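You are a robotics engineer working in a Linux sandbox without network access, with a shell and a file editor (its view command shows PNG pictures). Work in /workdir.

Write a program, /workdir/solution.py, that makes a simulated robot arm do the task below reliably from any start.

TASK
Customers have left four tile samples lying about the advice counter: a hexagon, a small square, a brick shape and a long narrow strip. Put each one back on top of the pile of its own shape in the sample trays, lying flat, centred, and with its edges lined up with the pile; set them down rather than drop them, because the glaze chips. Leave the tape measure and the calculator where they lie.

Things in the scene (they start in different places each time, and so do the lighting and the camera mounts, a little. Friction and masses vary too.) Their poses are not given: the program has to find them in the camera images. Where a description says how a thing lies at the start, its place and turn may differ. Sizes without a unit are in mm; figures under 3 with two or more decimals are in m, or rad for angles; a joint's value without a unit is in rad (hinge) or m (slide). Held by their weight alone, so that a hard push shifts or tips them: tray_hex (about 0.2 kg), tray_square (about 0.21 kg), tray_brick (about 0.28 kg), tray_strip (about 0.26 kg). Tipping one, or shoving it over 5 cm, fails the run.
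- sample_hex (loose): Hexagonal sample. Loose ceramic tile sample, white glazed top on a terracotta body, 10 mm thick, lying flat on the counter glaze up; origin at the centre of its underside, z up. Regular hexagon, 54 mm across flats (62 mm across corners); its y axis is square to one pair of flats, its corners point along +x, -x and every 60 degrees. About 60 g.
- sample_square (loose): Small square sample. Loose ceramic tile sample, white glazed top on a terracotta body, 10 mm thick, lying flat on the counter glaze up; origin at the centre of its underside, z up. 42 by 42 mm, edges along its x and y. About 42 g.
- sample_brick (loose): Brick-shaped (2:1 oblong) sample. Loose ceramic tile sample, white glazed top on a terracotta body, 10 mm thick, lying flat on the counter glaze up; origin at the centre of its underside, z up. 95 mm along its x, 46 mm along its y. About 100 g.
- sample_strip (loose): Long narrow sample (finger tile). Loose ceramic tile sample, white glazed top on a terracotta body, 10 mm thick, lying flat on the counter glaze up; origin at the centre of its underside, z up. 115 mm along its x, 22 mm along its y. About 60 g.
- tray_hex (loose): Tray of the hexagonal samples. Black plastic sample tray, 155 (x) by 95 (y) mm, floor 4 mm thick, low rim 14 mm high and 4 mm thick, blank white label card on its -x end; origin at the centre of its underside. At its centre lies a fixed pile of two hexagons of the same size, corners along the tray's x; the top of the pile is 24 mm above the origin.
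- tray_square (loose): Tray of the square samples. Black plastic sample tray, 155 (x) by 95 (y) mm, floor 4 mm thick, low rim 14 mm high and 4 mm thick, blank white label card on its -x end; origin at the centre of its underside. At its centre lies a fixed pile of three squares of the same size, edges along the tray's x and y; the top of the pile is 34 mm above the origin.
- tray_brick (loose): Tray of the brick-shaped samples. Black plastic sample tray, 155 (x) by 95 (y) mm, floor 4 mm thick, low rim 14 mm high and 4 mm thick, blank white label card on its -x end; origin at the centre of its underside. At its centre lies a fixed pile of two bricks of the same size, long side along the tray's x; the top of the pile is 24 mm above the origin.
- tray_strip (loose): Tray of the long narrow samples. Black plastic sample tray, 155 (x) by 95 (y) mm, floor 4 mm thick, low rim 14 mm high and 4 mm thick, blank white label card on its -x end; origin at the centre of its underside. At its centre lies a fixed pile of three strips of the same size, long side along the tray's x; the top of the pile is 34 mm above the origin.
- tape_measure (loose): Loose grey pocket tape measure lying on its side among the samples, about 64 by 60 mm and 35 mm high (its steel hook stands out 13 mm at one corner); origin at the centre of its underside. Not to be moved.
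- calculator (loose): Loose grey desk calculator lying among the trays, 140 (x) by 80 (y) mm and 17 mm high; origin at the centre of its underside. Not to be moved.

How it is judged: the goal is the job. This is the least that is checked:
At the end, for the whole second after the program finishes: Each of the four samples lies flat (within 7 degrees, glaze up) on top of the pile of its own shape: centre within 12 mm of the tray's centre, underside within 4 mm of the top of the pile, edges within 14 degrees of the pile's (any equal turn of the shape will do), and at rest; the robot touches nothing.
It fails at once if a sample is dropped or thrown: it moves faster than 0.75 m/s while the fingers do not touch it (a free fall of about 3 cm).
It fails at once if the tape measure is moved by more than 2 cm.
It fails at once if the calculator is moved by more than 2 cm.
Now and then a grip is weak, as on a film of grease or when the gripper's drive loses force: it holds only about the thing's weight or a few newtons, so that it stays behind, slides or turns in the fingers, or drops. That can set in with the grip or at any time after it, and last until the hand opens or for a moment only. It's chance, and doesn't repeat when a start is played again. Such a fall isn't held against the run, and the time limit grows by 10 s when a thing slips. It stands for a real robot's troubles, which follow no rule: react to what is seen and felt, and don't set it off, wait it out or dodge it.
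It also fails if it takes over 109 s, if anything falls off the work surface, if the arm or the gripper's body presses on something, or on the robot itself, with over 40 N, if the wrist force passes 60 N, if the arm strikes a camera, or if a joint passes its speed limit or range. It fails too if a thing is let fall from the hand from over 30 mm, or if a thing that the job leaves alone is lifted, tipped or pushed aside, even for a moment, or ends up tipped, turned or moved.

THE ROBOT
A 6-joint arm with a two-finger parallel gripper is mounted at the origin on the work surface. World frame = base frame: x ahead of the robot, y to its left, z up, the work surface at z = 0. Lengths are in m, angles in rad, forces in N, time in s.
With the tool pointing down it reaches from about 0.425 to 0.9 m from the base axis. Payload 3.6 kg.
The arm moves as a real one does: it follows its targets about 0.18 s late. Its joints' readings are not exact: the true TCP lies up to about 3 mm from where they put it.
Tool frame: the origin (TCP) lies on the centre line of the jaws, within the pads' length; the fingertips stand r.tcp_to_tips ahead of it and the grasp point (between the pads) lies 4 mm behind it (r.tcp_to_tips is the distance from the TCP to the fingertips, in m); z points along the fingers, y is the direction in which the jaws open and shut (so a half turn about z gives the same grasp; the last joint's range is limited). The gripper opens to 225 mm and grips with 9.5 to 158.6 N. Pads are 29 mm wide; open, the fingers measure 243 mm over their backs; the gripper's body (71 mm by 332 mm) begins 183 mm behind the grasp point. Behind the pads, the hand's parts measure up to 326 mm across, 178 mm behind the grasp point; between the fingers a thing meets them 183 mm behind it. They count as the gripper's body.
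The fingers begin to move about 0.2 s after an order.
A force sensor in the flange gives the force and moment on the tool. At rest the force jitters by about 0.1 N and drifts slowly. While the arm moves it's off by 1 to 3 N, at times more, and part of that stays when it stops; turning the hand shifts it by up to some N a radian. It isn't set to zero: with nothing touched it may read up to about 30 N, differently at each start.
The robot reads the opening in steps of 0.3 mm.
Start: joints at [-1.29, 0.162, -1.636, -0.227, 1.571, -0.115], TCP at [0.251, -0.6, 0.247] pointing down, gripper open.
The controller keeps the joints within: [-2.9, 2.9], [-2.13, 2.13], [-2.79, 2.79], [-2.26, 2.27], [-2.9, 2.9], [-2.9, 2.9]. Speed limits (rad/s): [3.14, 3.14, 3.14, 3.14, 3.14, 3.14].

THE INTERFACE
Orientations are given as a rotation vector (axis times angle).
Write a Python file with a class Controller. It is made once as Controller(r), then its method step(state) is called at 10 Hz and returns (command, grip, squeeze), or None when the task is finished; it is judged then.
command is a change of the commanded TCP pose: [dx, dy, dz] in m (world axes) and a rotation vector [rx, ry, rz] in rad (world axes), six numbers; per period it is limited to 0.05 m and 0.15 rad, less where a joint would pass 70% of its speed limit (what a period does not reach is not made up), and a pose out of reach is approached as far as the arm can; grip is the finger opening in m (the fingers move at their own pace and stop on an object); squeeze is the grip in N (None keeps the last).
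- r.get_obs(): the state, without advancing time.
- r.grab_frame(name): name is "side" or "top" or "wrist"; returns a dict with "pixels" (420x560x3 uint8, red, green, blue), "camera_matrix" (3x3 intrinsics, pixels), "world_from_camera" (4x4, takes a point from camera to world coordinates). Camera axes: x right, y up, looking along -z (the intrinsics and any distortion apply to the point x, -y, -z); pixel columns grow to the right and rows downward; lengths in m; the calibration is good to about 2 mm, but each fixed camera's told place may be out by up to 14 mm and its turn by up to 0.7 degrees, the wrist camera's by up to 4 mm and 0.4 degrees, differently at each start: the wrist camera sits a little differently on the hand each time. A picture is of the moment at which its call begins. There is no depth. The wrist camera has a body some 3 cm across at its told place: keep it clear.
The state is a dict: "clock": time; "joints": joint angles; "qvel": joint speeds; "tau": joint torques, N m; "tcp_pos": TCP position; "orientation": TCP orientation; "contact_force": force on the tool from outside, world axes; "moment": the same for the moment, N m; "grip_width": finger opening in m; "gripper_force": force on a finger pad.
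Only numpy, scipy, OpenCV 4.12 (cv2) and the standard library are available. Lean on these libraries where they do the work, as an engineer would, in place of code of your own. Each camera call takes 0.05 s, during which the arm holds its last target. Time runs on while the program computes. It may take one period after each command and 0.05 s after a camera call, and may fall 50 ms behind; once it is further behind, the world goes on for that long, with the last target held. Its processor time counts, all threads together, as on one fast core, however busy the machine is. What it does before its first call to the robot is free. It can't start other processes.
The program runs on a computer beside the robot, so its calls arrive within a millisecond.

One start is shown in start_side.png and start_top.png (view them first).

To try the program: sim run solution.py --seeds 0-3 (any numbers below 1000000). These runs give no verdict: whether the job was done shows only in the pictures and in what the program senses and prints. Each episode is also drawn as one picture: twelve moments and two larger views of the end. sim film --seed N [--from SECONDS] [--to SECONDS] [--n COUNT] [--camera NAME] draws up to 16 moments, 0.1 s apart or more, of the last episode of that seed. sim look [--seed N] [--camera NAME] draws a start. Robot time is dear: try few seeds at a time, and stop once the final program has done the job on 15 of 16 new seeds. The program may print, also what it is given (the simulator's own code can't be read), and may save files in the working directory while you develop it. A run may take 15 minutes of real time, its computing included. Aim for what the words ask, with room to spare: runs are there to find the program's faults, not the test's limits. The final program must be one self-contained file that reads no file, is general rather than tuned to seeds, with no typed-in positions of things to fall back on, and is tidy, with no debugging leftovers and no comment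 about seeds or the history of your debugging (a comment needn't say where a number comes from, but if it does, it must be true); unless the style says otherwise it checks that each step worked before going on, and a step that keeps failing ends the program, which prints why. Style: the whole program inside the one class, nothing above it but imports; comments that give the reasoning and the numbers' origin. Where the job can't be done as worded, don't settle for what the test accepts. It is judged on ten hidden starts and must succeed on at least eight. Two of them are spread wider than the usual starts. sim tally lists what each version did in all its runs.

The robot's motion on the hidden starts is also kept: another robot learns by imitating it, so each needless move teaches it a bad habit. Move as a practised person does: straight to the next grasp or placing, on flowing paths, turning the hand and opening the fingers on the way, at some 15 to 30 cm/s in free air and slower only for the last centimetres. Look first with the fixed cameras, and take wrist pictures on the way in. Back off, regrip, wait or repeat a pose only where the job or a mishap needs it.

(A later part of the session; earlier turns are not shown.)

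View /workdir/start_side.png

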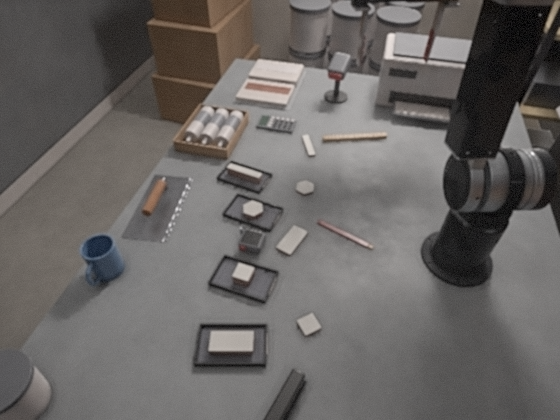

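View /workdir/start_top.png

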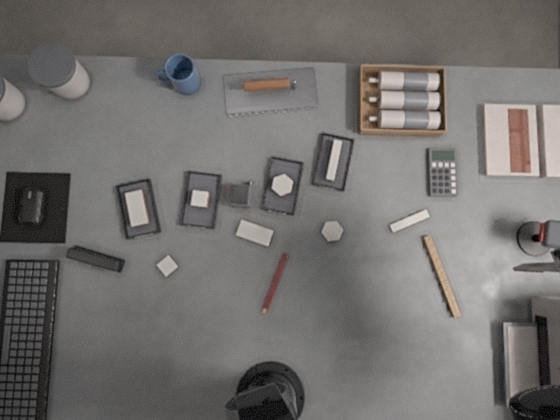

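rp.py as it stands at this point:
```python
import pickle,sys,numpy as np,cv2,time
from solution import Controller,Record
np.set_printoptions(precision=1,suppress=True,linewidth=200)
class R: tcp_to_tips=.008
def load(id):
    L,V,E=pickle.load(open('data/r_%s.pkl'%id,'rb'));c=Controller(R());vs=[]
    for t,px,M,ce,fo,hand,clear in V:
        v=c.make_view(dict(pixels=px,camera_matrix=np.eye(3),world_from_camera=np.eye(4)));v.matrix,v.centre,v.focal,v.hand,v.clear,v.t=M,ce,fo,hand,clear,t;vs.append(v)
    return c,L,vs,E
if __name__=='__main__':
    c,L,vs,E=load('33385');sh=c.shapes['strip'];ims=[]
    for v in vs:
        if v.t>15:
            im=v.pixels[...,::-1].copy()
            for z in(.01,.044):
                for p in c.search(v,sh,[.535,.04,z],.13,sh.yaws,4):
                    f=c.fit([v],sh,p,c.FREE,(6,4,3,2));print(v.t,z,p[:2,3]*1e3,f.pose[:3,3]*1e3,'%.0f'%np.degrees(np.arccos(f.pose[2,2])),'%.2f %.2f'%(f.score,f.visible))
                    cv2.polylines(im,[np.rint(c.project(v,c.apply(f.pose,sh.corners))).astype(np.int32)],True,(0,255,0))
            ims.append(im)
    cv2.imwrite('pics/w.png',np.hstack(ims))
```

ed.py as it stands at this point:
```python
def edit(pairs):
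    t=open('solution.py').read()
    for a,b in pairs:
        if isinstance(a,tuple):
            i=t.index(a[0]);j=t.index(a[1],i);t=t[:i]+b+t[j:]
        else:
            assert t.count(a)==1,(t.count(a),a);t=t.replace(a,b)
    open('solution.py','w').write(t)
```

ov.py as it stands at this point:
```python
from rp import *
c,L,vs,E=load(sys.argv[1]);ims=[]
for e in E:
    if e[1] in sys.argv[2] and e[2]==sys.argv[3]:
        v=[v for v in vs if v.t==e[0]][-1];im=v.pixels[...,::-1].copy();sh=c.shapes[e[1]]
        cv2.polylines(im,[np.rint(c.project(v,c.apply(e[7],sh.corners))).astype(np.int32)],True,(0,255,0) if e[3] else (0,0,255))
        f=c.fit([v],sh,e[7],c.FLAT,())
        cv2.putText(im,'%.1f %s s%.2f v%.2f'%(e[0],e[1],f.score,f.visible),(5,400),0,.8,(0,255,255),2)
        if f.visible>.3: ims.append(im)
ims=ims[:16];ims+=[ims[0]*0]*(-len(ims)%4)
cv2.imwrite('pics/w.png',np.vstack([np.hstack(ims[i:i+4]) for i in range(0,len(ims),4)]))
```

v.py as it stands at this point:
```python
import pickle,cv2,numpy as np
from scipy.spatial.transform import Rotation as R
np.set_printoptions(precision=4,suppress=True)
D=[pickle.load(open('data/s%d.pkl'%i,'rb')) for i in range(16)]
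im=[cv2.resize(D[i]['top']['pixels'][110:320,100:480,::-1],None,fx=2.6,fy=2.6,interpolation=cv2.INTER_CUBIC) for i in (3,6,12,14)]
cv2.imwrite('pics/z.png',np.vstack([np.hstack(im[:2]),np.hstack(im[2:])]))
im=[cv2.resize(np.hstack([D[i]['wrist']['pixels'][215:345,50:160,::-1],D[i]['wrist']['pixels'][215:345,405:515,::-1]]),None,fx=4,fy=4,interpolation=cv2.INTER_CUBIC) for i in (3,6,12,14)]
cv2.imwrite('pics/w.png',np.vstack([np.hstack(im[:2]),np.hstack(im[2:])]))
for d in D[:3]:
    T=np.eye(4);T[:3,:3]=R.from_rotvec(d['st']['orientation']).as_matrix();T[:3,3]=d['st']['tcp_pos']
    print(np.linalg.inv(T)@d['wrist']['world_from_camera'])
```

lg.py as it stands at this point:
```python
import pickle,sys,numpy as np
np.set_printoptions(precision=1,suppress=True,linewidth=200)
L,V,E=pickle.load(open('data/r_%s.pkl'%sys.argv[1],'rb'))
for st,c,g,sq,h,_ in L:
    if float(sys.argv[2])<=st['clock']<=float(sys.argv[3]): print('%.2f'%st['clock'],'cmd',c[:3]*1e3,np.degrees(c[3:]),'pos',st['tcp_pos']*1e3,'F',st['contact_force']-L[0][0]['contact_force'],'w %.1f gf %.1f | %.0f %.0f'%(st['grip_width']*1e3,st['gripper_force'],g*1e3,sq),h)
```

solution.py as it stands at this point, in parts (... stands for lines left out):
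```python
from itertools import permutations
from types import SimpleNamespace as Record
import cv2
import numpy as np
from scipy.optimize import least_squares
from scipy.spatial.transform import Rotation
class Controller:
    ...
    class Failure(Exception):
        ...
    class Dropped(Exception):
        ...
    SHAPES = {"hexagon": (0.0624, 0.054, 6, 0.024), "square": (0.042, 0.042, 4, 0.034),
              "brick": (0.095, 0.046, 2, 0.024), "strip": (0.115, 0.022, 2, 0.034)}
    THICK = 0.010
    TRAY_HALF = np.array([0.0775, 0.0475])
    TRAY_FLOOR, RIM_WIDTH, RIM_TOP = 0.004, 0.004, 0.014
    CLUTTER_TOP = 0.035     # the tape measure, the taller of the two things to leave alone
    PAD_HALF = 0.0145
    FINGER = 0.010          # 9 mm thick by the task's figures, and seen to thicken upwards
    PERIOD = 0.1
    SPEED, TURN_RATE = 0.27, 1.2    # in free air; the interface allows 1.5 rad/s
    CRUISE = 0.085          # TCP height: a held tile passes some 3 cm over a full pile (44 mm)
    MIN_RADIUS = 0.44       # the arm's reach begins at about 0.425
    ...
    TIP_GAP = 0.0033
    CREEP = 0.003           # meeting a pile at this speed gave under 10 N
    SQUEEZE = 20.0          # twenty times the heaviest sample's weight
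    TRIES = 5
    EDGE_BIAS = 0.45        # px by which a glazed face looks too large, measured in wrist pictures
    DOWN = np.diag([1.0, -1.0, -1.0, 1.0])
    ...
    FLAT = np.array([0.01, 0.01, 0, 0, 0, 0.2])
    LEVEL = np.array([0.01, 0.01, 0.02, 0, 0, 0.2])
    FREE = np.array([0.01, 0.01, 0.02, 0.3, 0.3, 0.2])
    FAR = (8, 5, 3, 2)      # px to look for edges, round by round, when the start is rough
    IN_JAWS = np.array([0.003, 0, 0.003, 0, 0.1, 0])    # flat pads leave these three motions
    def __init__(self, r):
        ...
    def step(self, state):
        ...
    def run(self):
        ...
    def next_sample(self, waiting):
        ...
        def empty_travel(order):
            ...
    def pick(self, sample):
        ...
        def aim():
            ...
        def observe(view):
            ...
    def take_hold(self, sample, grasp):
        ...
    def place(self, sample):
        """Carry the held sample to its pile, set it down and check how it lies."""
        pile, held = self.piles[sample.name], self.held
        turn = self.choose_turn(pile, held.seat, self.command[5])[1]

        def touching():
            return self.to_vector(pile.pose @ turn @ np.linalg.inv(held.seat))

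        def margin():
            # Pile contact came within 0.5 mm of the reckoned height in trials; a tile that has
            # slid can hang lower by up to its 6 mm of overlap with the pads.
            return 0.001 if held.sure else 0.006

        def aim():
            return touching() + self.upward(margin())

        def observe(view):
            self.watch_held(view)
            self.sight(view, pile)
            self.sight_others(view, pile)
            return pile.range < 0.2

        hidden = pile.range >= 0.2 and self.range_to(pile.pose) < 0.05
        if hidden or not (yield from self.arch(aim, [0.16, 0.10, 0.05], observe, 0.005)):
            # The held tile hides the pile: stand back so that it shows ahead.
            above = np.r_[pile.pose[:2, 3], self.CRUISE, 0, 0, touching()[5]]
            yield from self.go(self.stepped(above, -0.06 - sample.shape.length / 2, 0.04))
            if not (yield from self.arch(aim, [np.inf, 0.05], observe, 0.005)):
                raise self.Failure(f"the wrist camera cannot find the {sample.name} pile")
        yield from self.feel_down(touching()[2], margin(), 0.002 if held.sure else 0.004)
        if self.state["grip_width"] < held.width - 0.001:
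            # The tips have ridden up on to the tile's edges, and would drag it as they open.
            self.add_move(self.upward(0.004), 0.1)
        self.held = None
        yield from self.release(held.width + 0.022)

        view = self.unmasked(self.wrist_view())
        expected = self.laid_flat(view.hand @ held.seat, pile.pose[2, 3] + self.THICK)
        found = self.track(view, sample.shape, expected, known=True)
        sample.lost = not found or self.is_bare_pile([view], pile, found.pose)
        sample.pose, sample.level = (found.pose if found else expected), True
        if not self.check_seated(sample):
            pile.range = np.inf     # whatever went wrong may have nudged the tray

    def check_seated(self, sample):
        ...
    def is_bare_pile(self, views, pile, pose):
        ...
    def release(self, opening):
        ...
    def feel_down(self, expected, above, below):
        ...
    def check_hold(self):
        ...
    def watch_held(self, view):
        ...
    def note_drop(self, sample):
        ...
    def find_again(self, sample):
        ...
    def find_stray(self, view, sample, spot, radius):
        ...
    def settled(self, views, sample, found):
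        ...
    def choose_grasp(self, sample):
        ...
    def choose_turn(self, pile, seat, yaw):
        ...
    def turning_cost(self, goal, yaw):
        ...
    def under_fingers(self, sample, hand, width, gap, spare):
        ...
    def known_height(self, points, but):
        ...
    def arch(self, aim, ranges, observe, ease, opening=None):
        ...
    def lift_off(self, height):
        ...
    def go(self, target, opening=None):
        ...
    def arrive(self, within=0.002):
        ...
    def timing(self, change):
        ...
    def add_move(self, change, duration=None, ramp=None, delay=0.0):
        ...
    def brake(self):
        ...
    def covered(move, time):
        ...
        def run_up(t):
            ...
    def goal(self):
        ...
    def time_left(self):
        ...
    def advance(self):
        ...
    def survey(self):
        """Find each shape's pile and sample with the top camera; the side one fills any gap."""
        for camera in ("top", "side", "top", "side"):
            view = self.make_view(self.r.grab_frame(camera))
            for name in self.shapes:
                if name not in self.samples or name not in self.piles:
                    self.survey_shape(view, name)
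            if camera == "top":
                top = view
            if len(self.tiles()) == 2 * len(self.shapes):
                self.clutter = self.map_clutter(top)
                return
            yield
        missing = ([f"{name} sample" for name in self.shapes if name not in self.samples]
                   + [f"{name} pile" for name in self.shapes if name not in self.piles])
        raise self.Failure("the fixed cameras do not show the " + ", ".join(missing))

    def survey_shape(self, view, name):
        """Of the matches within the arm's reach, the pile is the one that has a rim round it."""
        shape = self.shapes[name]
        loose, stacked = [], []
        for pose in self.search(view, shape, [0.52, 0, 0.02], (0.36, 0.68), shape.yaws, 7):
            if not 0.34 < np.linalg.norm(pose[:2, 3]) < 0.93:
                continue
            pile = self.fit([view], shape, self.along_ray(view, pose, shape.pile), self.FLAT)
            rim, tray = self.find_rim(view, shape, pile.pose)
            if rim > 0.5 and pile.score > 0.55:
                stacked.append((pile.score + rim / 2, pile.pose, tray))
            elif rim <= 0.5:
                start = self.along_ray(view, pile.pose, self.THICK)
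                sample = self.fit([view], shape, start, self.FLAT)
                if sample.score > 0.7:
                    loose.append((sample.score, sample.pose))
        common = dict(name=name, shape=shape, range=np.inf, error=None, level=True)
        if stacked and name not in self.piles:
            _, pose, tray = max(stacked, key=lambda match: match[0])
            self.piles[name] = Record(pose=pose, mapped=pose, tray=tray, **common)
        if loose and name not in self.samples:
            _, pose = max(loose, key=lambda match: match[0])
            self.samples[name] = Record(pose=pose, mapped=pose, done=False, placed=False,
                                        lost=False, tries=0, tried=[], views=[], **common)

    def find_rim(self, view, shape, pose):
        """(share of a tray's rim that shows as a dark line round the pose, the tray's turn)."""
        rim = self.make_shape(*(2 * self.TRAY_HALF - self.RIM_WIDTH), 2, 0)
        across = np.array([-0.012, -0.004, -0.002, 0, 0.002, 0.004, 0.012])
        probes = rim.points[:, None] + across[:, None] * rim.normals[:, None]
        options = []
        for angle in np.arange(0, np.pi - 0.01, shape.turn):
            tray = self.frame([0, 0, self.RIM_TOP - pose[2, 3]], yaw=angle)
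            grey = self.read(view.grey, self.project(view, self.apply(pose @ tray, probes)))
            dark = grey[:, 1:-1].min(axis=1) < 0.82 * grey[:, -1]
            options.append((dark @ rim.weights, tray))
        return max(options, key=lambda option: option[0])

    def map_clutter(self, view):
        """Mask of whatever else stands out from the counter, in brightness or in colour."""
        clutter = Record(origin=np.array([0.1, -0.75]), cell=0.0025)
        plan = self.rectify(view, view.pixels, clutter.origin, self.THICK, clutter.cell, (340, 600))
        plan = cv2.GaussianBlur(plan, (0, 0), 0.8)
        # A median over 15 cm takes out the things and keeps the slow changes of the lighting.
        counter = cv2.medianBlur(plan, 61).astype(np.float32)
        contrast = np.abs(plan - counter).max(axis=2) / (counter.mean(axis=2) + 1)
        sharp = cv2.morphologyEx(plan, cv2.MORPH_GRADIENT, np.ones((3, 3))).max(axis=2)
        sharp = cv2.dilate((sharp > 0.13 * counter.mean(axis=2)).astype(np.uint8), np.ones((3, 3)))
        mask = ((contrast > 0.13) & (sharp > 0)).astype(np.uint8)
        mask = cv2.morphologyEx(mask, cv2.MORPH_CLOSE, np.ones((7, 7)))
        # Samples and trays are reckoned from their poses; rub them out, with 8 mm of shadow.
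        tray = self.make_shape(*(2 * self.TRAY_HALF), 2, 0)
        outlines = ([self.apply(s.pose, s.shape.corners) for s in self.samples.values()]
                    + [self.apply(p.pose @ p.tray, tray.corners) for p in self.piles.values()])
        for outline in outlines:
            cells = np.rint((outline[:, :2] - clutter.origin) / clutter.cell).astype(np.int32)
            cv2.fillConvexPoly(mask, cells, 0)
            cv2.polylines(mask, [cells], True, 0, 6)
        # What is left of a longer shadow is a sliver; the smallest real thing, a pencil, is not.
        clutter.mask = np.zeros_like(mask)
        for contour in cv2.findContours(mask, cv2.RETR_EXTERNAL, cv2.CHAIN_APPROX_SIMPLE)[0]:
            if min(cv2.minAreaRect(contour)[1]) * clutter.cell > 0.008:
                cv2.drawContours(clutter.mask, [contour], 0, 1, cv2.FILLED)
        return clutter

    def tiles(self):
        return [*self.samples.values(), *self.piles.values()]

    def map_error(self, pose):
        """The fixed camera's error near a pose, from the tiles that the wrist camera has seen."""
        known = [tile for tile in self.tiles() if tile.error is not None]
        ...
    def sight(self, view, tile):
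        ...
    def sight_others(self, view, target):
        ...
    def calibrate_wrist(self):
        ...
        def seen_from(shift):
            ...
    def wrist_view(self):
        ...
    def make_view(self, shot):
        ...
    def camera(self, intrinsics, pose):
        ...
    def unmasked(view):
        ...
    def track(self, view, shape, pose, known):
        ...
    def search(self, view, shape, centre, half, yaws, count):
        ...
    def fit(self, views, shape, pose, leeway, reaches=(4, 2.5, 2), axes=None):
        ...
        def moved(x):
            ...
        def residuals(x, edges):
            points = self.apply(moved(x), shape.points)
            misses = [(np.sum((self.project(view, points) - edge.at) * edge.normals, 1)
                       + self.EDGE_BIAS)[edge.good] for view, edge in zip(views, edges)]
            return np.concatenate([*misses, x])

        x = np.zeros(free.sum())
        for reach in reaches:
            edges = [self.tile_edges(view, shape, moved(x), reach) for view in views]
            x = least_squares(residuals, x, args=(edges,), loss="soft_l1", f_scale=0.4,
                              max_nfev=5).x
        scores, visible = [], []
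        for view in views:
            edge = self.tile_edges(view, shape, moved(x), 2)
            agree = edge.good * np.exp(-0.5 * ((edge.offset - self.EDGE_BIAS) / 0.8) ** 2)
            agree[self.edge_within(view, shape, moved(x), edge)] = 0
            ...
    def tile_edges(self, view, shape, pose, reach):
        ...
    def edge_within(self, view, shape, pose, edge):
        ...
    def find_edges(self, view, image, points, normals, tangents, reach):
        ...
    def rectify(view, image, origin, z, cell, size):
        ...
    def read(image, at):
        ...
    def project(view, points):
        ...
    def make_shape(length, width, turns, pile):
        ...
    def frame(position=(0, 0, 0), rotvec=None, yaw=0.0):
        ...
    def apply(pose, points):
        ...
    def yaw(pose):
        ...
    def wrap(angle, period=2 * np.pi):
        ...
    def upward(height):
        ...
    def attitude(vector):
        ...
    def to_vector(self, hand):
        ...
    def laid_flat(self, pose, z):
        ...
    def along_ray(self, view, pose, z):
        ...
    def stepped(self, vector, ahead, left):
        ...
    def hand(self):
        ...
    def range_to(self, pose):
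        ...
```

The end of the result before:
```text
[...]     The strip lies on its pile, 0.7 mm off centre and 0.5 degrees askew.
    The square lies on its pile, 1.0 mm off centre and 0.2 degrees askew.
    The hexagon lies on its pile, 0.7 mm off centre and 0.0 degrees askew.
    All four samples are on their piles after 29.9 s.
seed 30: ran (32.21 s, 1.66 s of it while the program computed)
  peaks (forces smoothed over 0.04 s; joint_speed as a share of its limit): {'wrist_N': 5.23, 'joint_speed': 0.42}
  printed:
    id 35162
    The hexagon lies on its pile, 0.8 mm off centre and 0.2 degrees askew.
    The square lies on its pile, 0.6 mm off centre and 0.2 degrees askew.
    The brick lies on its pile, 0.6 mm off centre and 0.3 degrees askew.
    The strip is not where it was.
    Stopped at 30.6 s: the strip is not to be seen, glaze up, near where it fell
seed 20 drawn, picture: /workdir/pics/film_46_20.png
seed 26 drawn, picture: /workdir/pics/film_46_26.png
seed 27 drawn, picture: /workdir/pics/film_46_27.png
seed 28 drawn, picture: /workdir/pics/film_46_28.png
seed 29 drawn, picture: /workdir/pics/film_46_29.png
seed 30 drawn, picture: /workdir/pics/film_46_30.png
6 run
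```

```bash
cd /workdir; python3 an.py 35162 | grep "strip S"; python3 an.py 35162 22 30 >/dev/null; cp pics/w.png pics/w1.png; python3 an.py 37241 | grep "strip S"; python3 an.py 37241 14.5 21 > /dev/null; cp pics/w.png pics/w2.png; python3 an.py 37073 >/dev/null
```

View /workdir/pics/w1.png

View /workdir/pics/film_46_30.png

View /workdir/pics/plot.png

```text
2.82 strip S False range 242 [0. 0. 0.] 0.0
3.17 strip S False range 175 [0. 0. 0.] 0.0
17.27 strip S False range 294 [0. 0. 0.] 0.0
17.62 strip S False range 266 [0. 0. 0.] 0.0
19.52 strip S False range 256 [0. 0. 0.] 0.0
19.87 strip S False range 228 [0. 0. 0.] 0.0
20.12 strip S False range 217 [0. 0. 0.] 0.0
22.92 strip S False range 187 [0. 0. 0.] 0.0
23.17 strip S False range 151 [0. 0. 0.] 0.0
23.42 strip S False range 115 [0. 0. 0.] 0.0
23.57 strip S False range 94 [0. 0. 0.] 0.0
23.82 strip S False range 61 [0. 0. 0.] 0.0
24.07 strip S False range 28 [0. 0. 0.] 0.0
24.32 strip S False range 9 [0. 0. 0.] 0.0
24.57 strip S False range 2 [0. 0. 0.] 0.0
24.82 strip S False range 0 [0. 0. 0.] 0.0
25.07 strip S False range 0 [0. 0. 0.] 0.0
25.32 strip S False range 0 [0. 0. 0.] 0.0
3.08 strip S True range 235 [-1.8  0.2  0. ] 1.1
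5.98 strip S False range 29 [0. 0. 0.] 0.0
6.23 strip S False range 86 [0. 0. 0.] 0.0
6.38 strip S False range 118 [0. 0. 0.] 0.0
6.53 strip S False range 145 [0. 0. 0.] 0.0
6.78 strip S False range 175 [0. 0. 0.] 0.0
7.83 strip S True range 176 [ 2.8 -0.9  0. ] -0.2
15.33 strip S False range 33 [0. 0. 0.] 0.0
15.68 strip S True range 61 [ 0.9 -3.4  0. ] -1.4
18.03 strip S False range 132 [0. 0. 0.] 0.0
18.78 strip S False range 101 [0. 0. 0.] 0.0
19.33 strip S False range 33 [0. 0. 0.] 0.0
20.18 strip S True range 36 [0.2 0.3 0. ] 0.1
20.75 strip S True range 24 [1.2 1.5 0. ] 0.0
```

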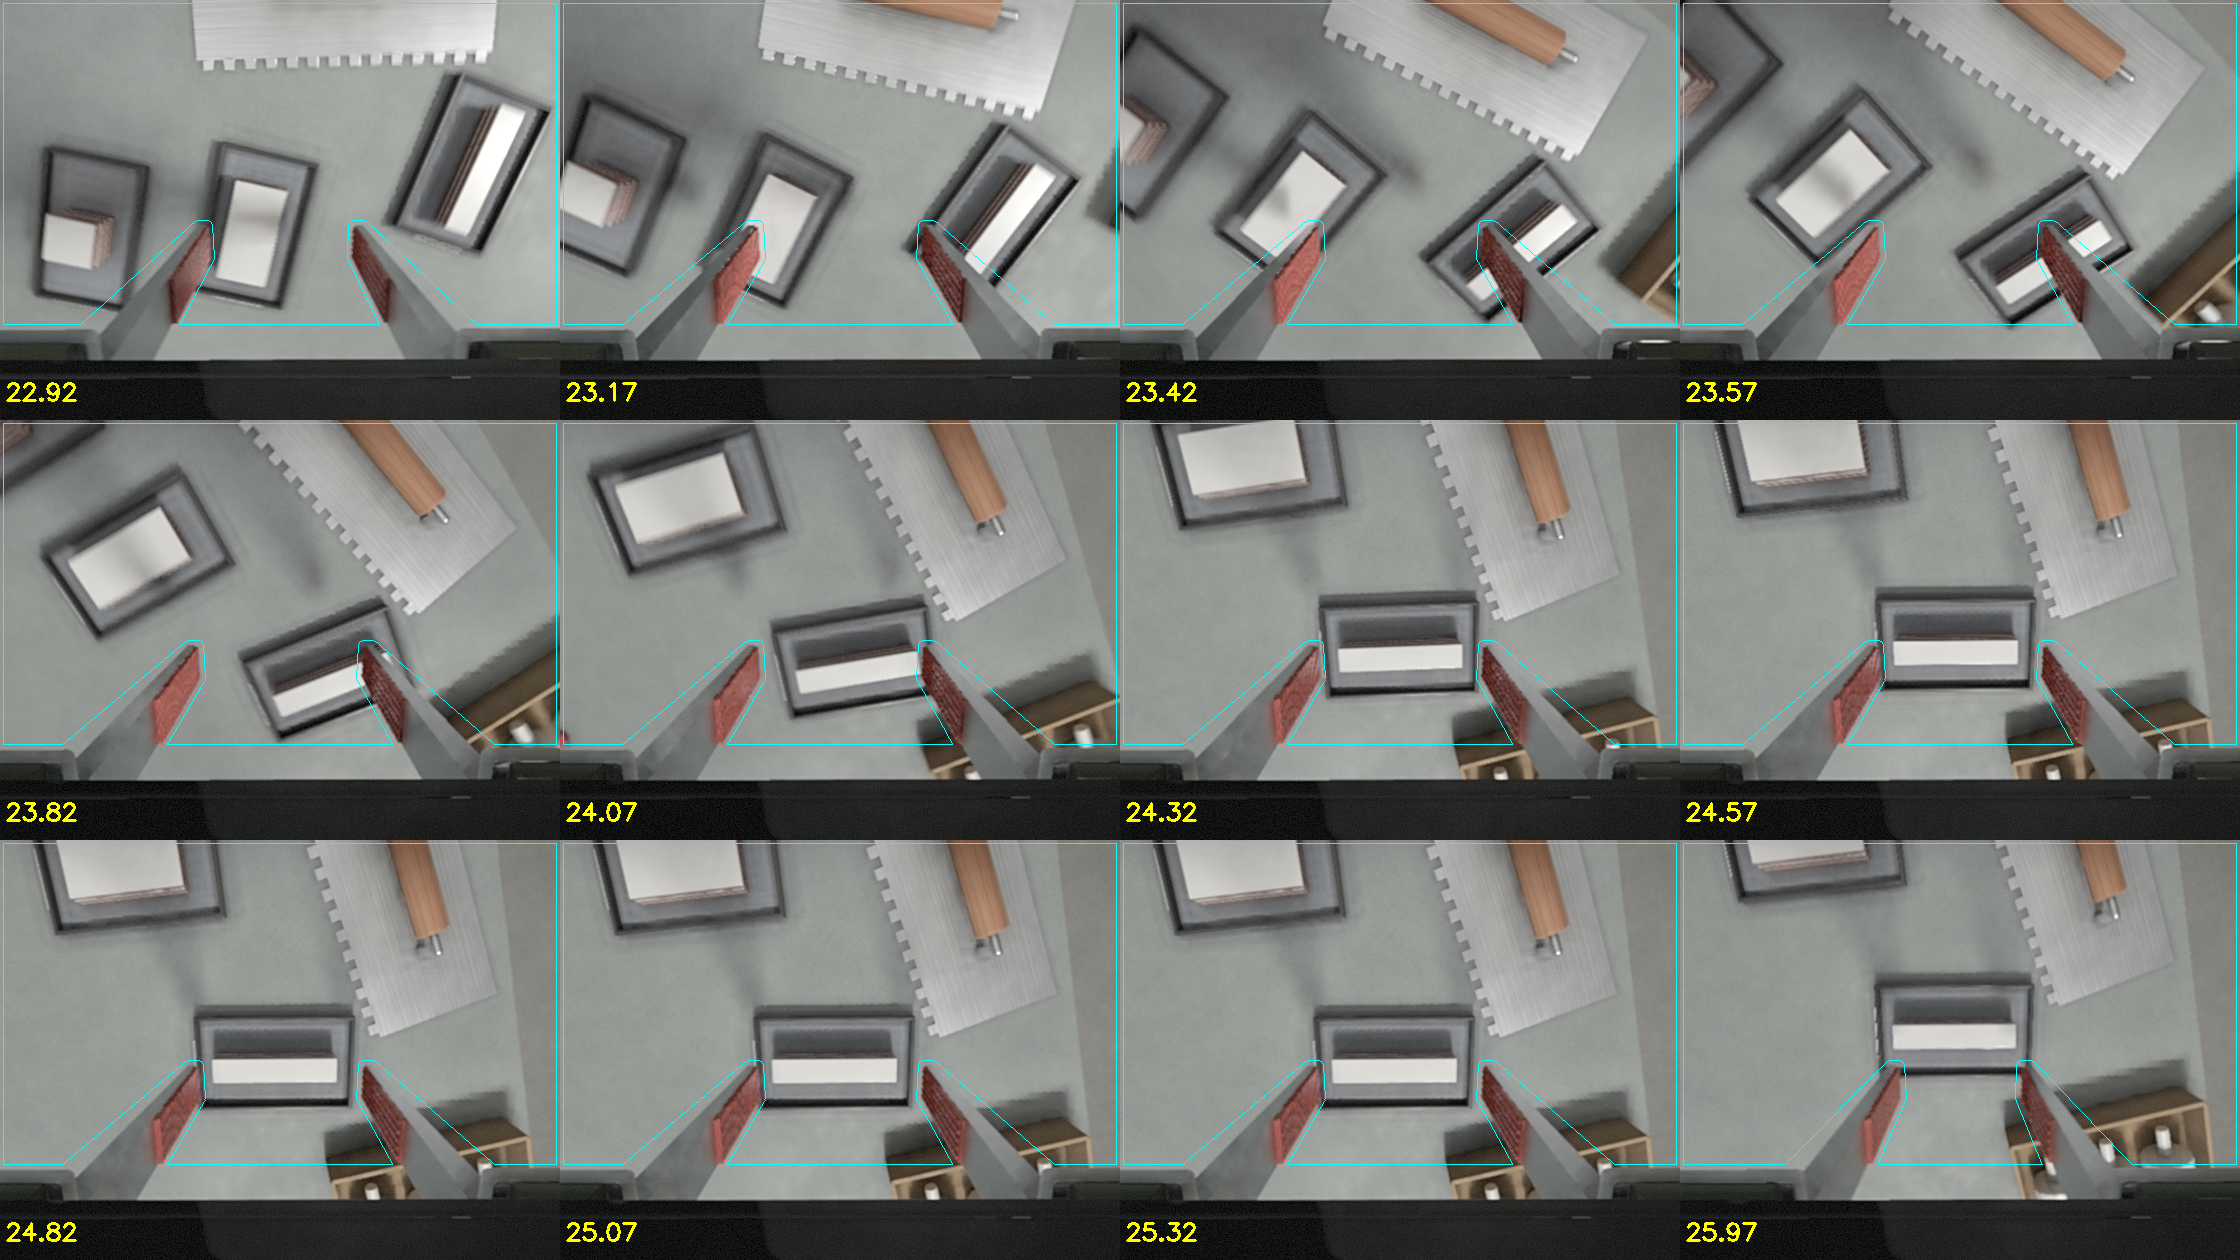

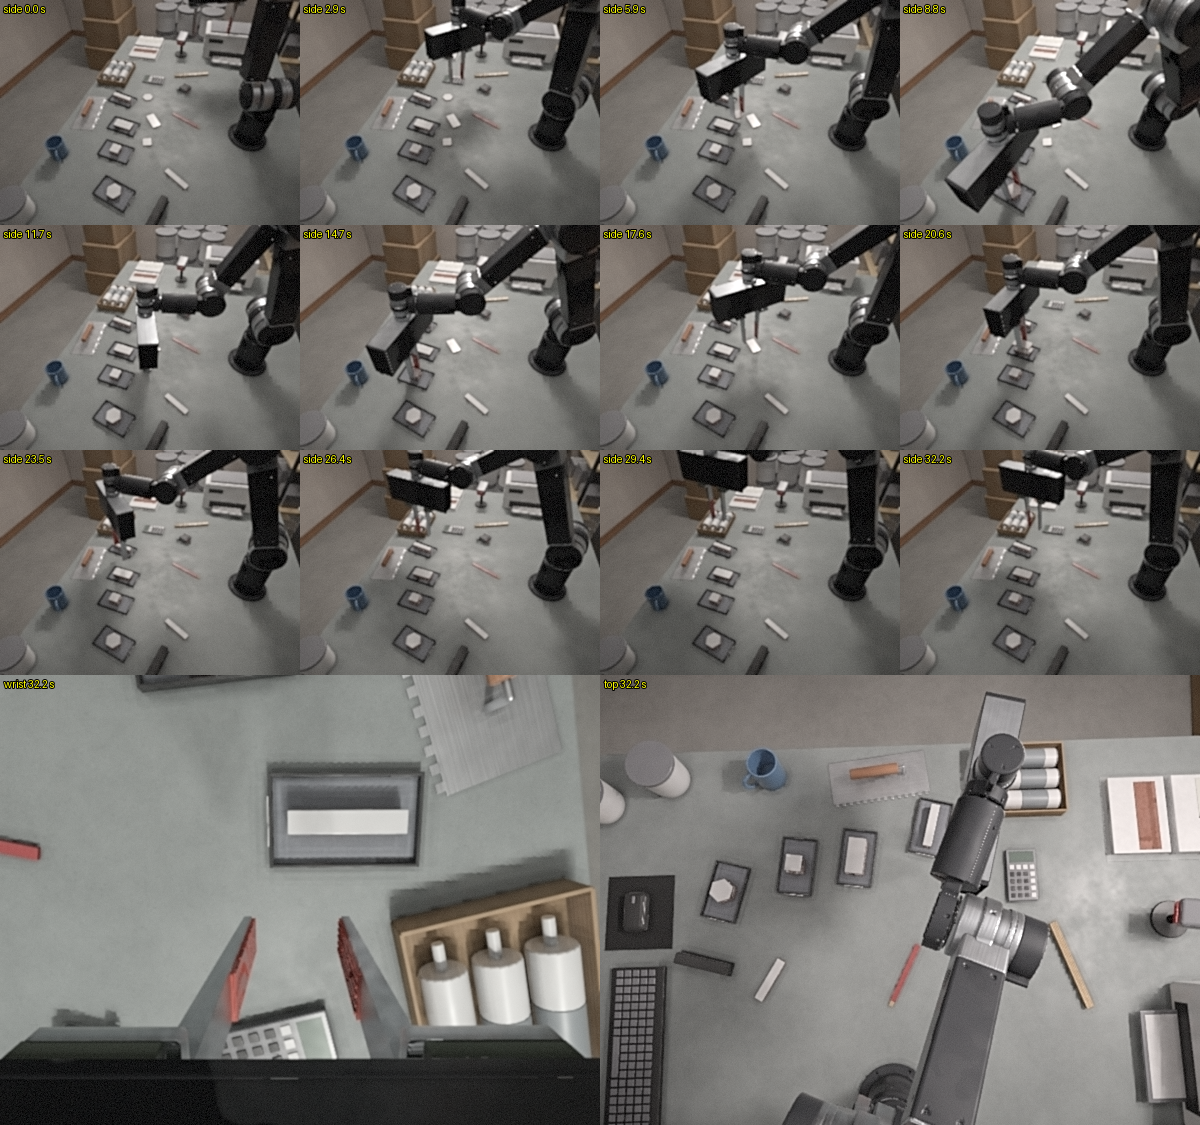

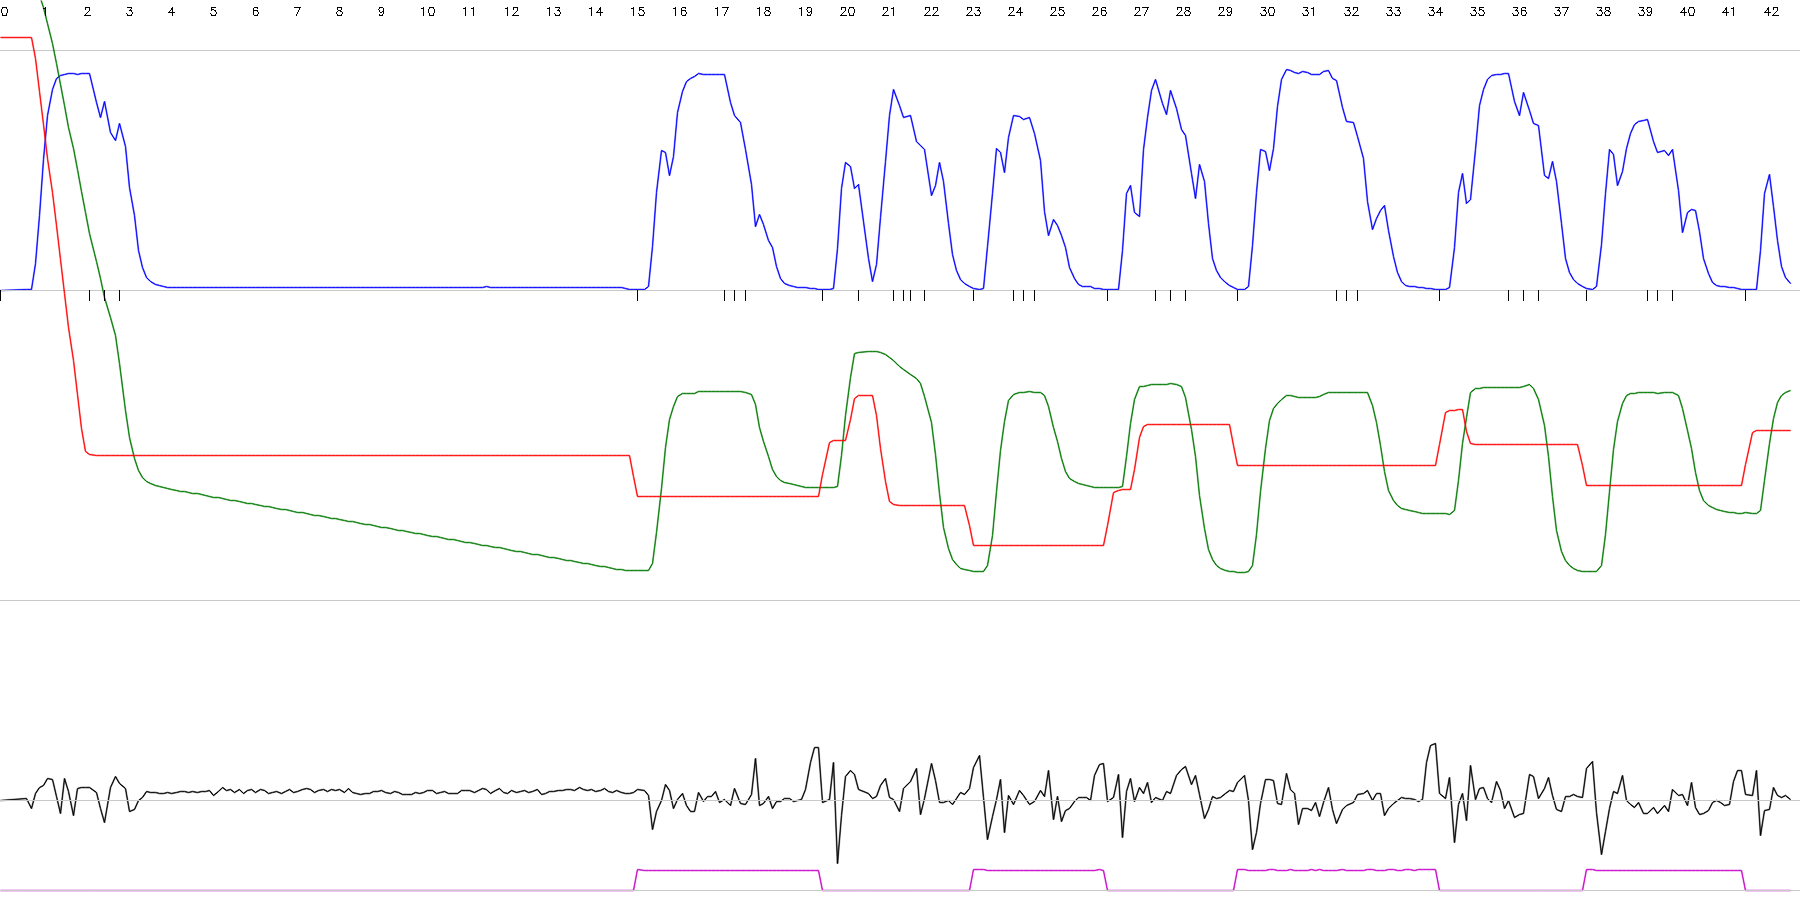

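```bash
cd /workdir; mkdir -p looks; for s in $(seq 100 179); do f=$(sim look --seed $s --camera top | sed 's/picture: //'); mv $f looks/$s.png; done; ls looks | wc -l
cat > t6.py <<'E'
from rp import *
ims=[]
def show(c,v,sh,T,tag):
    f=c.fit([v],sh,T,c.FLAT);z=c.fit([v],sh,f.pose,c.LEVEL)
    im=v.pixels[...,::-1].copy();cv2.drawContours(im,cv2.findContours(v.clear,cv2.RETR_LIST,1)[0],-1,(255,255,0))
    ed=c.tile_edges(v,sh,f.pose,2);w=c.edge_within(v,sh,f.pose,ed)
    u=np.clip(ed.at.mean(0).astype(int),100,[460,320]);im=cv2.resize(im[u[1]-100:u[1]+100,u[0]-100:u[0]+100],None,fx=3,fy=3)
    for p,g,x in zip(ed.at,ed.good,w):cv2.circle(im,tuple(np.rint((p-u+100)*3+1).astype(int)),2,(255,0,0) if x else (0,255,0) if g else(0,0,255))
    print(tag,ed.offset,(z.pose-T)[:3,3]*1e3)
    cv2.putText(im,'%s s%.2f v%.2f'%(tag,f.score,f.visible),(2,590),0,.7,(0,255,255),2);ims.append(im)
c,L,vs,E=load('37241');T=[e for e in E if e[1]=='strip' and e[2]=='S' and e[0]>20][0][7]
for v in vs:
    if 18<v.t<19.4:show(c,v,c.shapes['strip'],T,'%.1f'%v.t)
c,L,vs,E=load('37073');T=[e for e in E if e[1]=='square' and e[2]=='P' and e[0]<19][-1][7]@c.frame([0,0,.01])
for v in vs:
    if 19<v.t<20.6:show(c,c.unmasked(v),c.shapes['square'],T,'%.1f'%v.t)
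v=vs[0];ims.append(cv2.resize(v.pixels[100:320,220:440,::-1],(600,600)))
cv2.imwrite('pics/w.png',np.vstack([np.hstack(ims[:3]),np.hstack(ims[3:6])]))
E
python3 t6.py
```

View /workdir/pics/w.png

```text
80
18.0 [ 0.3  0.5  0.5  0.5  0.5 -1.1 -2.5  2.   2.5  0.2 -1.   2.5 -1.5  0.5 -0.5  1.9 -1.5 -1.2 -0.2  0.7  1.   0.7  1.5  2.   0.9 -0.6 -1.9 -2.5 -0.8  0.5  0.2  0.2  0.4  0.7  0.6  1.   0.7  0.9  0.6
  0.7  1.   0.7  0.  -2.4 -1.5  0.7 -1.5 -0.1  1.1 -2.5  2.5  0.2  0.4  0.5  0.3  0.4] [-0.5 -0.2  0.6]
18.8 [ 0.6  0.5  0.5  0.4  0.2  1.5  1.   1.   1.   1.5  1.5  1.   1.   1.5  1.   1.   1.   1.3  1.   0.9  0.9  0.7  1.1 -2.5 -1.7 -1.9  2.  -1.2  1.5 -2.  -2.5 -2.5 -1.5 -2.5 -1.5 -0.1  1.5 -0.3 -2.4
 -0.8 -0.6  1.   1.   1.   1.   1.   1.   1.1  1.   1.   1.   1.   1.   1.   1.2  1.1] [10.4 -8.2 28.6]
19.3 [ 0.2  0.2  0.2  0.3  0.3  1.   1.   1.   1.   1.   0.8  1.   1.1  0.9  1.1  1.   1.   1.   0.6  1.4 -2.5  2.5  2.5  2.5 -2.4 -1.5  2.2 -2.  -0.3 -0.  -0.1 -0.1 -0.1  0.1  0.4  0.7  0.5  0.6  0.5
  0.7  0.6  0.8  1.3  1.   0.7  1.   0.7  1.   0.9  1.2  1.   1.   1.3  1.   1.5  1.3] [-0.9  0.3 -0.3]
19.6 [ 0.1  0.2  0.4  0.4  0.6  0.5  0.7  0.7  0.3  0.7  0.5  0.5  0.4  0.5  0.3  0.  -1.9 -2.   0.2 -1.3 -0.1 -0.1 -0.6  0.5  0.1 -0.7 -2.5 -2.5 -2.  -0.6  0.3  0.4] [ 5.4  0.3 17.8]
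20.4 [0.4 0.3 0.4 0.5 0.5 0.5 0.4 0.5 0.6 0.6 0.6 0.5 0.6 0.5 0.5 0.6 0.7 0.5 0.5 0.3 0.5 0.4 0.3 0.3 0.6 0.5 0.5 0.5 0.5 0.6 0.6 1. ] [0.6 0.9 0.6]
```

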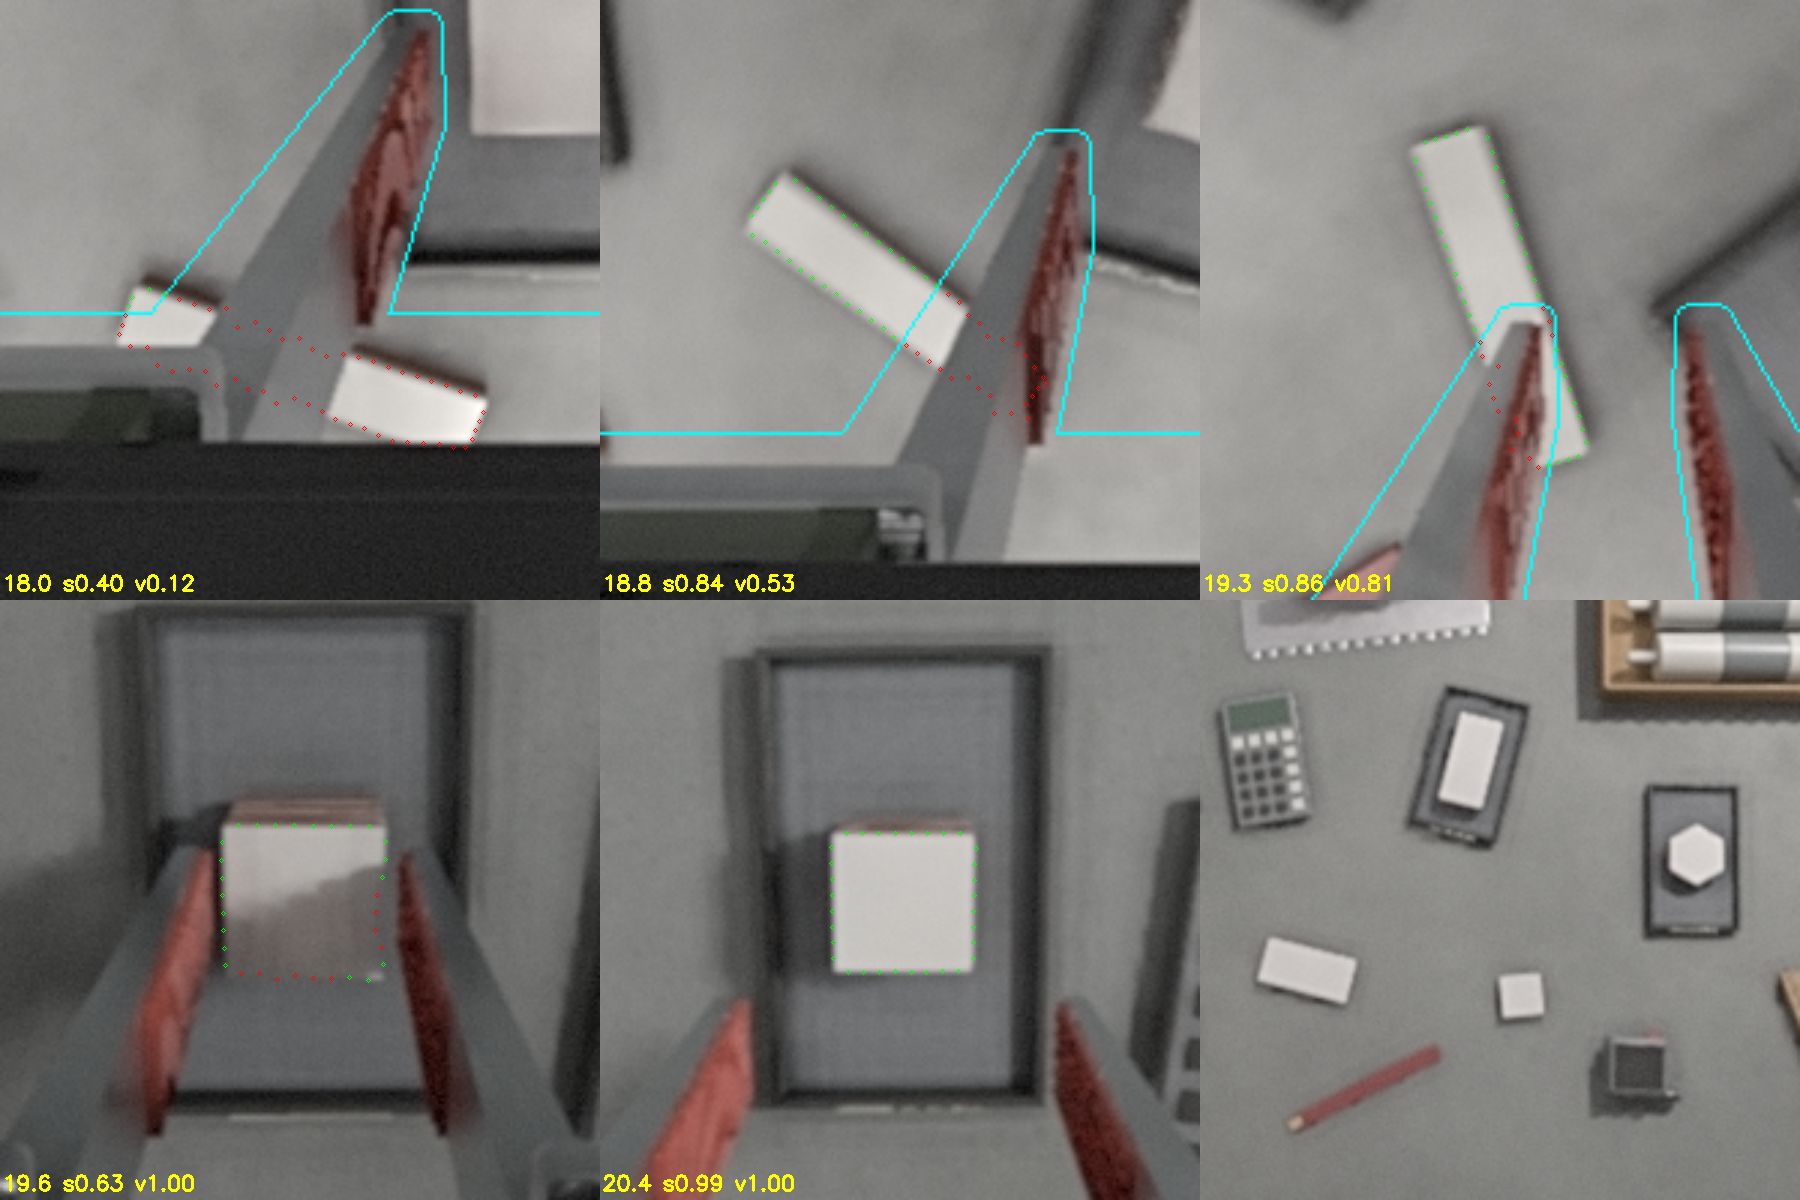

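```bash
cd /workdir; python3 - <<'E'
from ed import edit
edit([
("""            agree = edge.good * np.exp(-0.5 * ((edge.offset - self.EDGE_BIAS) / 0.8) ** 2)
""","""            # 1 px of play, as motion blurs the edges by about half that.
            agree = edge.good * np.exp(-0.5 * (edge.offset - self.EDGE_BIAS) ** 2)
"""),
(("""        view = self.unmasked(self.wrist_view())
        expected""","""        sample.lost = not found or"""),'''        expected = self.laid_flat(self.hand() @ held.seat, pile.pose[2, 3] + self.THICK)
        view = self.unmasked(self.wrist_view())
        found = self.track(view, sample.shape, expected, known=True)
        if not found or self.is_bare_pile([view], pile, found.pose):
            # The fingers' shadow can hide an edge; it is off the tile by the top of the rise.
            self.add_move(self.upward(self.CRUISE - self.goal()[2]))
            yield from self.arrive(0.02)
            view = self.wrist_view()
            found = self.track(view, sample.shape, expected, known=True)
'''),
(("""        # Samples and trays are reckoned""","""    def tiles(self)"""),'''        # Samples and trays are reckoned from their poses, so rub them out with 8 mm to spare.
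        # What is left of their shadows lies within 25 mm of them, which no real thing does.
        tray = self.make_shape(*(2 * self.TRAY_HALF), 2, 0)
        outlines = ([self.apply(s.pose, s.shape.corners) for s in self.samples.values()]
                    + [self.apply(p.pose @ p.tray, tray.corners) for p in self.piles.values()])
        outside = np.ones_like(mask)
        for outline in outlines:
            cells = np.rint((outline[:, :2] - clutter.origin) / clutter.cell).astype(np.int32)
            cv2.fillConvexPoly(outside, cells, 0)
        distance = cv2.distanceTransform(outside, cv2.DIST_L2, 5) * clutter.cell
        mask[distance < 0.008] = 0
        clutter.mask = np.zeros_like(mask)
        for contour in cv2.findContours(mask, cv2.RETR_EXTERNAL, cv2.CHAIN_APPROX_NONE)[0]:
            if distance[contour[:, 0, 1], contour[:, 0, 0]].max() > 0.025:
                cv2.drawContours(clutter.mask, [contour], 0, 1, cv2.FILLED)
        return clutter

'''),
(("""    def survey_shape""","""    def find_rim"""),'''    def survey_shape(self, view, name):
        """Of the matches within the arm's reach, the pile is the one that has a rim round it."""
        shape = self.shapes[name]
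        starts = [pose for pose in self.search(view, shape, [0.52, 0, 0.02], (0.36, 0.68),
                                               shape.yaws, 10)
                  if 0.34 < np.linalg.norm(pose[:2, 3]) < 0.93]

        def fits_at(z):
            fits = [self.fit([view], shape, self.along_ray(view, pose, z), self.FLAT)
                    for pose in starts]
            for fit in fits:
                fit.rim, fit.tray = self.find_rim(view, shape, fit.pose)
            return fits

        common = dict(name=name, shape=shape, range=np.inf, error=None, level=True)
        if name not in self.piles:
            stacked = [fit for fit in fits_at(shape.pile) if fit.rim > 0.45 and fit.score > 0.6]
            if not stacked:
                return
            pile = max(stacked, key=lambda fit: fit.score + fit.rim / 2)
            self.piles[name] = Record(pose=pile.pose, mapped=pile.pose, tray=pile.tray, **common)
        loose = [fit for fit in fits_at(self.THICK) if fit.score > 0.75 and fit.rim < 0.6
                 and np.linalg.norm((fit.pose - self.piles[name].pose)[:2, 3]) > 0.055]
        if loose:
            pose = max(loose, key=lambda fit: fit.score - fit.rim / 2).pose
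            self.samples[name] = Record(pose=pose, mapped=pose, done=False, placed=False,
                                        lost=False, tries=0, tried=[], views=[], **common)

'''),
("if name not in self.samples or name not in self.piles:","if name not in self.samples:"),
])
E
python3 t4.py | head -30
cat > off2.py <<'E'
from rp import *
import glob
D=[pickle.load(open('data/s%d.pkl'%i,'rb')) for i in range(16)]
from scipy.spatial.transform import Rotation as Ro
T=np.eye(4);T[:3,:3]=Ro.from_matrix([d['top']['world_from_camera'][:3,:3] for d in D]).mean().as_matrix();T[:3,3]=np.mean([d['top']['world_from_camera'][:3,3] for d in D],0)
shots=[('s%d'%i,d['top']) for i,d in enumerate(D)]+[(f[6:-4],dict(pixels=np.ascontiguousarray(cv2.imread(f)[...,::-1]),camera_matrix=D[0]['top']['camera_matrix'],world_from_camera=T)) for f in sorted(glob.glob('looks/*.png'))]
for id in('35162','37073'):
    L,V,E=pickle.load(open('data/r_%s.pkl'%id,'rb'));K=D[0]['top']['camera_matrix'];M=np.eye(4);M[:3]=np.linalg.inv(K)@V[0][2]
    shots.append((id,dict(pixels=V[0][1],camera_matrix=K,world_from_camera=np.linalg.inv(M)@Controller.DOWN)))
ims=[];ST=[];RR=[]
for id,shot in shots:
    class R:
        tcp_to_tips=.008
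        def grab_frame(s,n):return shot
    c=Controller(R());c.state=D[0]['st'];c.command=c.to_vector(c.hand());t=time.process_time()
    try: list(c.survey())
    except c.Failure as e: print(id,e);continue
    t=time.process_time()-t;v=c.make_view(shot)
    for x in c.tiles():
        f=c.fit([v],x.shape,x.pose,c.FLAT,());r=c.find_rim(v,x.shape,x.pose)[0];S=hasattr(x,'done');ST.append((S,f.score,r,np.linalg.norm(x.pose[:2,3]),*x.pose[:2,3]))
        if f.score<.82 or (S and r>.35) or (not S and r<.65):print(id,x.name,'SP'[not S],'%.2f %.2f'%(f.score,r))
    gs={k:c.choose_grasp(s) for k,s in c.samples.items()}
    for k,g in gs.items():
        if g.blocked or g.tight or g.width>.08 or g.cost>8:print(id,k,'grasp',round(g.cost,1),g.tight,g.width,round(g.blocked,3))
    cl=c.clutter;im=c.rectify(v,v.pixels,cl.origin,.01,cl.cell,(340,600))[...,::-1].copy();im[cl.mask>0,2]=255
    px=lambda p:np.rint((p[:,:2]-cl.origin)/cl.cell).astype(np.int32)
    for x in c.tiles(): cv2.polylines(im,[px(c.apply(x.pose,x.shape.corners))],True,(0,255,0) if hasattr(x,'done') else (255,0,0))
    for k,g in gs.items():
        for sg in(-1,1):
            cv2.polylines(im,[px(c.apply(c.samples[k].pose@g.frame,np.array([[x,sg*(g.opening/2+y),0] for x,y in((-.0145,0),(.0145,0),(.0145,.01),(-.0145,.01))])))],True,(0,255,255))
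    im=np.ascontiguousarray(im[70:530,50:280].transpose(1,0,2)[::-1,::-1]);cv2.putText(im,id,(5,15),0,.5,(0,255,255));ims.append(im)
ST=np.array(ST);np.set_printoptions(precision=3)
for S in(0,1):print(S,ST[ST[:,0]==S].min(0),ST[ST[:,0]==S].max(0))
print(t);ims=ims[16:];ims+=[ims[0]*0]*(-len(ims)%28)
for k in range(len(ims)//28):cv2.imwrite('pics/z%d.png'%k,np.vstack([np.hstack(ims[k*28+i*4:k*28+i*4+4]) for i in range(7)]))
E
python3 off2.py
```

```text
never 35162 strip S 18
(False, 'full', 'BAD') 20
(False, 'full', 'none') 28
(False, 'full', 'ok') 876
(False, 'part', 'BAD') 10
(False, 'part', 'none') 548
(False, 'part', 'ok') 408
(True, 'full', 'BAD') 8
(True, 'full', 'none') 14
(True, 'full', 'ok') 440
(True, 'part', 'BAD') 2
(True, 'part', 'none') 145
(True, 'part', 'ok') 336
[44.8 64.  76.3 93.7 97.2] 0.023951780000000866 0.014117016762257503
('36961', 'strip', 'P', 6.6917, np.float64(10.2), np.float64(0.2), np.float64(0.95), np.float64(1.0))
('36961', 'strip', 'P', 6.6917, np.float64(10.2), np.float64(0.2), np.float64(0.96), np.float64(1.0))
('36961', 'strip', 'P', 6.6917, np.float64(10.2), np.float64(0.2), np.float64(0.96), np.float64(1.0))
('36961', 'strip', 'P', 6.9417, np.float64(9.5), np.float64(0.24), np.float64(0.97), np.float64(0.68))
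('36961', 'strip', 'P', 13.9417, np.float64(13.1), np.float64(0.09), np.float64(0.99), np.float64(0.75))
('36961', 'strip', 'P', 13.9417, np.float64(13.1), np.float64(0.09), np.float64(0.99), np.float64(0.75))
('36961', 'strip', 'P', 14.1917, np.float64(13.4), np.float64(0.13), np.float64(0.99), np.float64(0.72))
('36961', 'strip', 'P', 14.1917, np.float64(13.4), np.float64(0.13), np.float64(0.99), np.float64(0.72))
('36961', 'strip', 'P', 17.1417, np.float64(14.1), np.float64(0.17), np.float64(0.97), np.float64(1.0))
('36961', 'strip', 'P', 17.1417, np.float64(14.1), np.float64(0.17), np.float64(0.97), np.float64(1.0))
('36961', 'strip', 'P', 17.1417, np.float64(14.1), np.float64(0.17), np.float64(0.97), np.float64(1.0))
('36961', 'strip', 'P', 17.4917, np.float64(14.3), np.float64(0.19), np.float64(0.97), np.float64(1.0))
('36961', 'strip', 'P', 17.4917, np.float64(14.3), np.float64(0.19), np.float64(0.97), np.float64(1.0))
('36961', 'strip', 'P', 17.4917, np.float64(14.3), np.float64(0.19), np.float64(0.97), np.float64(1.0))
('36961', 'strip', 'P', 18.7417, np.float64(13.8), np.float64(0.2), np.float64(0.94), np.float64(0.6))
('36961', 'strip', 'P', 26.4917, np.float64(14.0), np.float64(0.16), np.float64(0.96), np.float64(1.0))
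153 brick S 0.78 0.07
177 hexagon S 0.82 0.11
177 square S 0.82 0.00
177 brick grasp 8.0 False 0.095 0.0
0 [ 0.     0.888  0.833  0.521  0.455 -0.457] [0.    0.996 1.    0.743 0.722 0.506]
1 [ 1.     0.783  0.     0.403  0.258 -0.401] [1.    0.994 0.319 0.626 0.581 0.397]
0.6145995389999968
```

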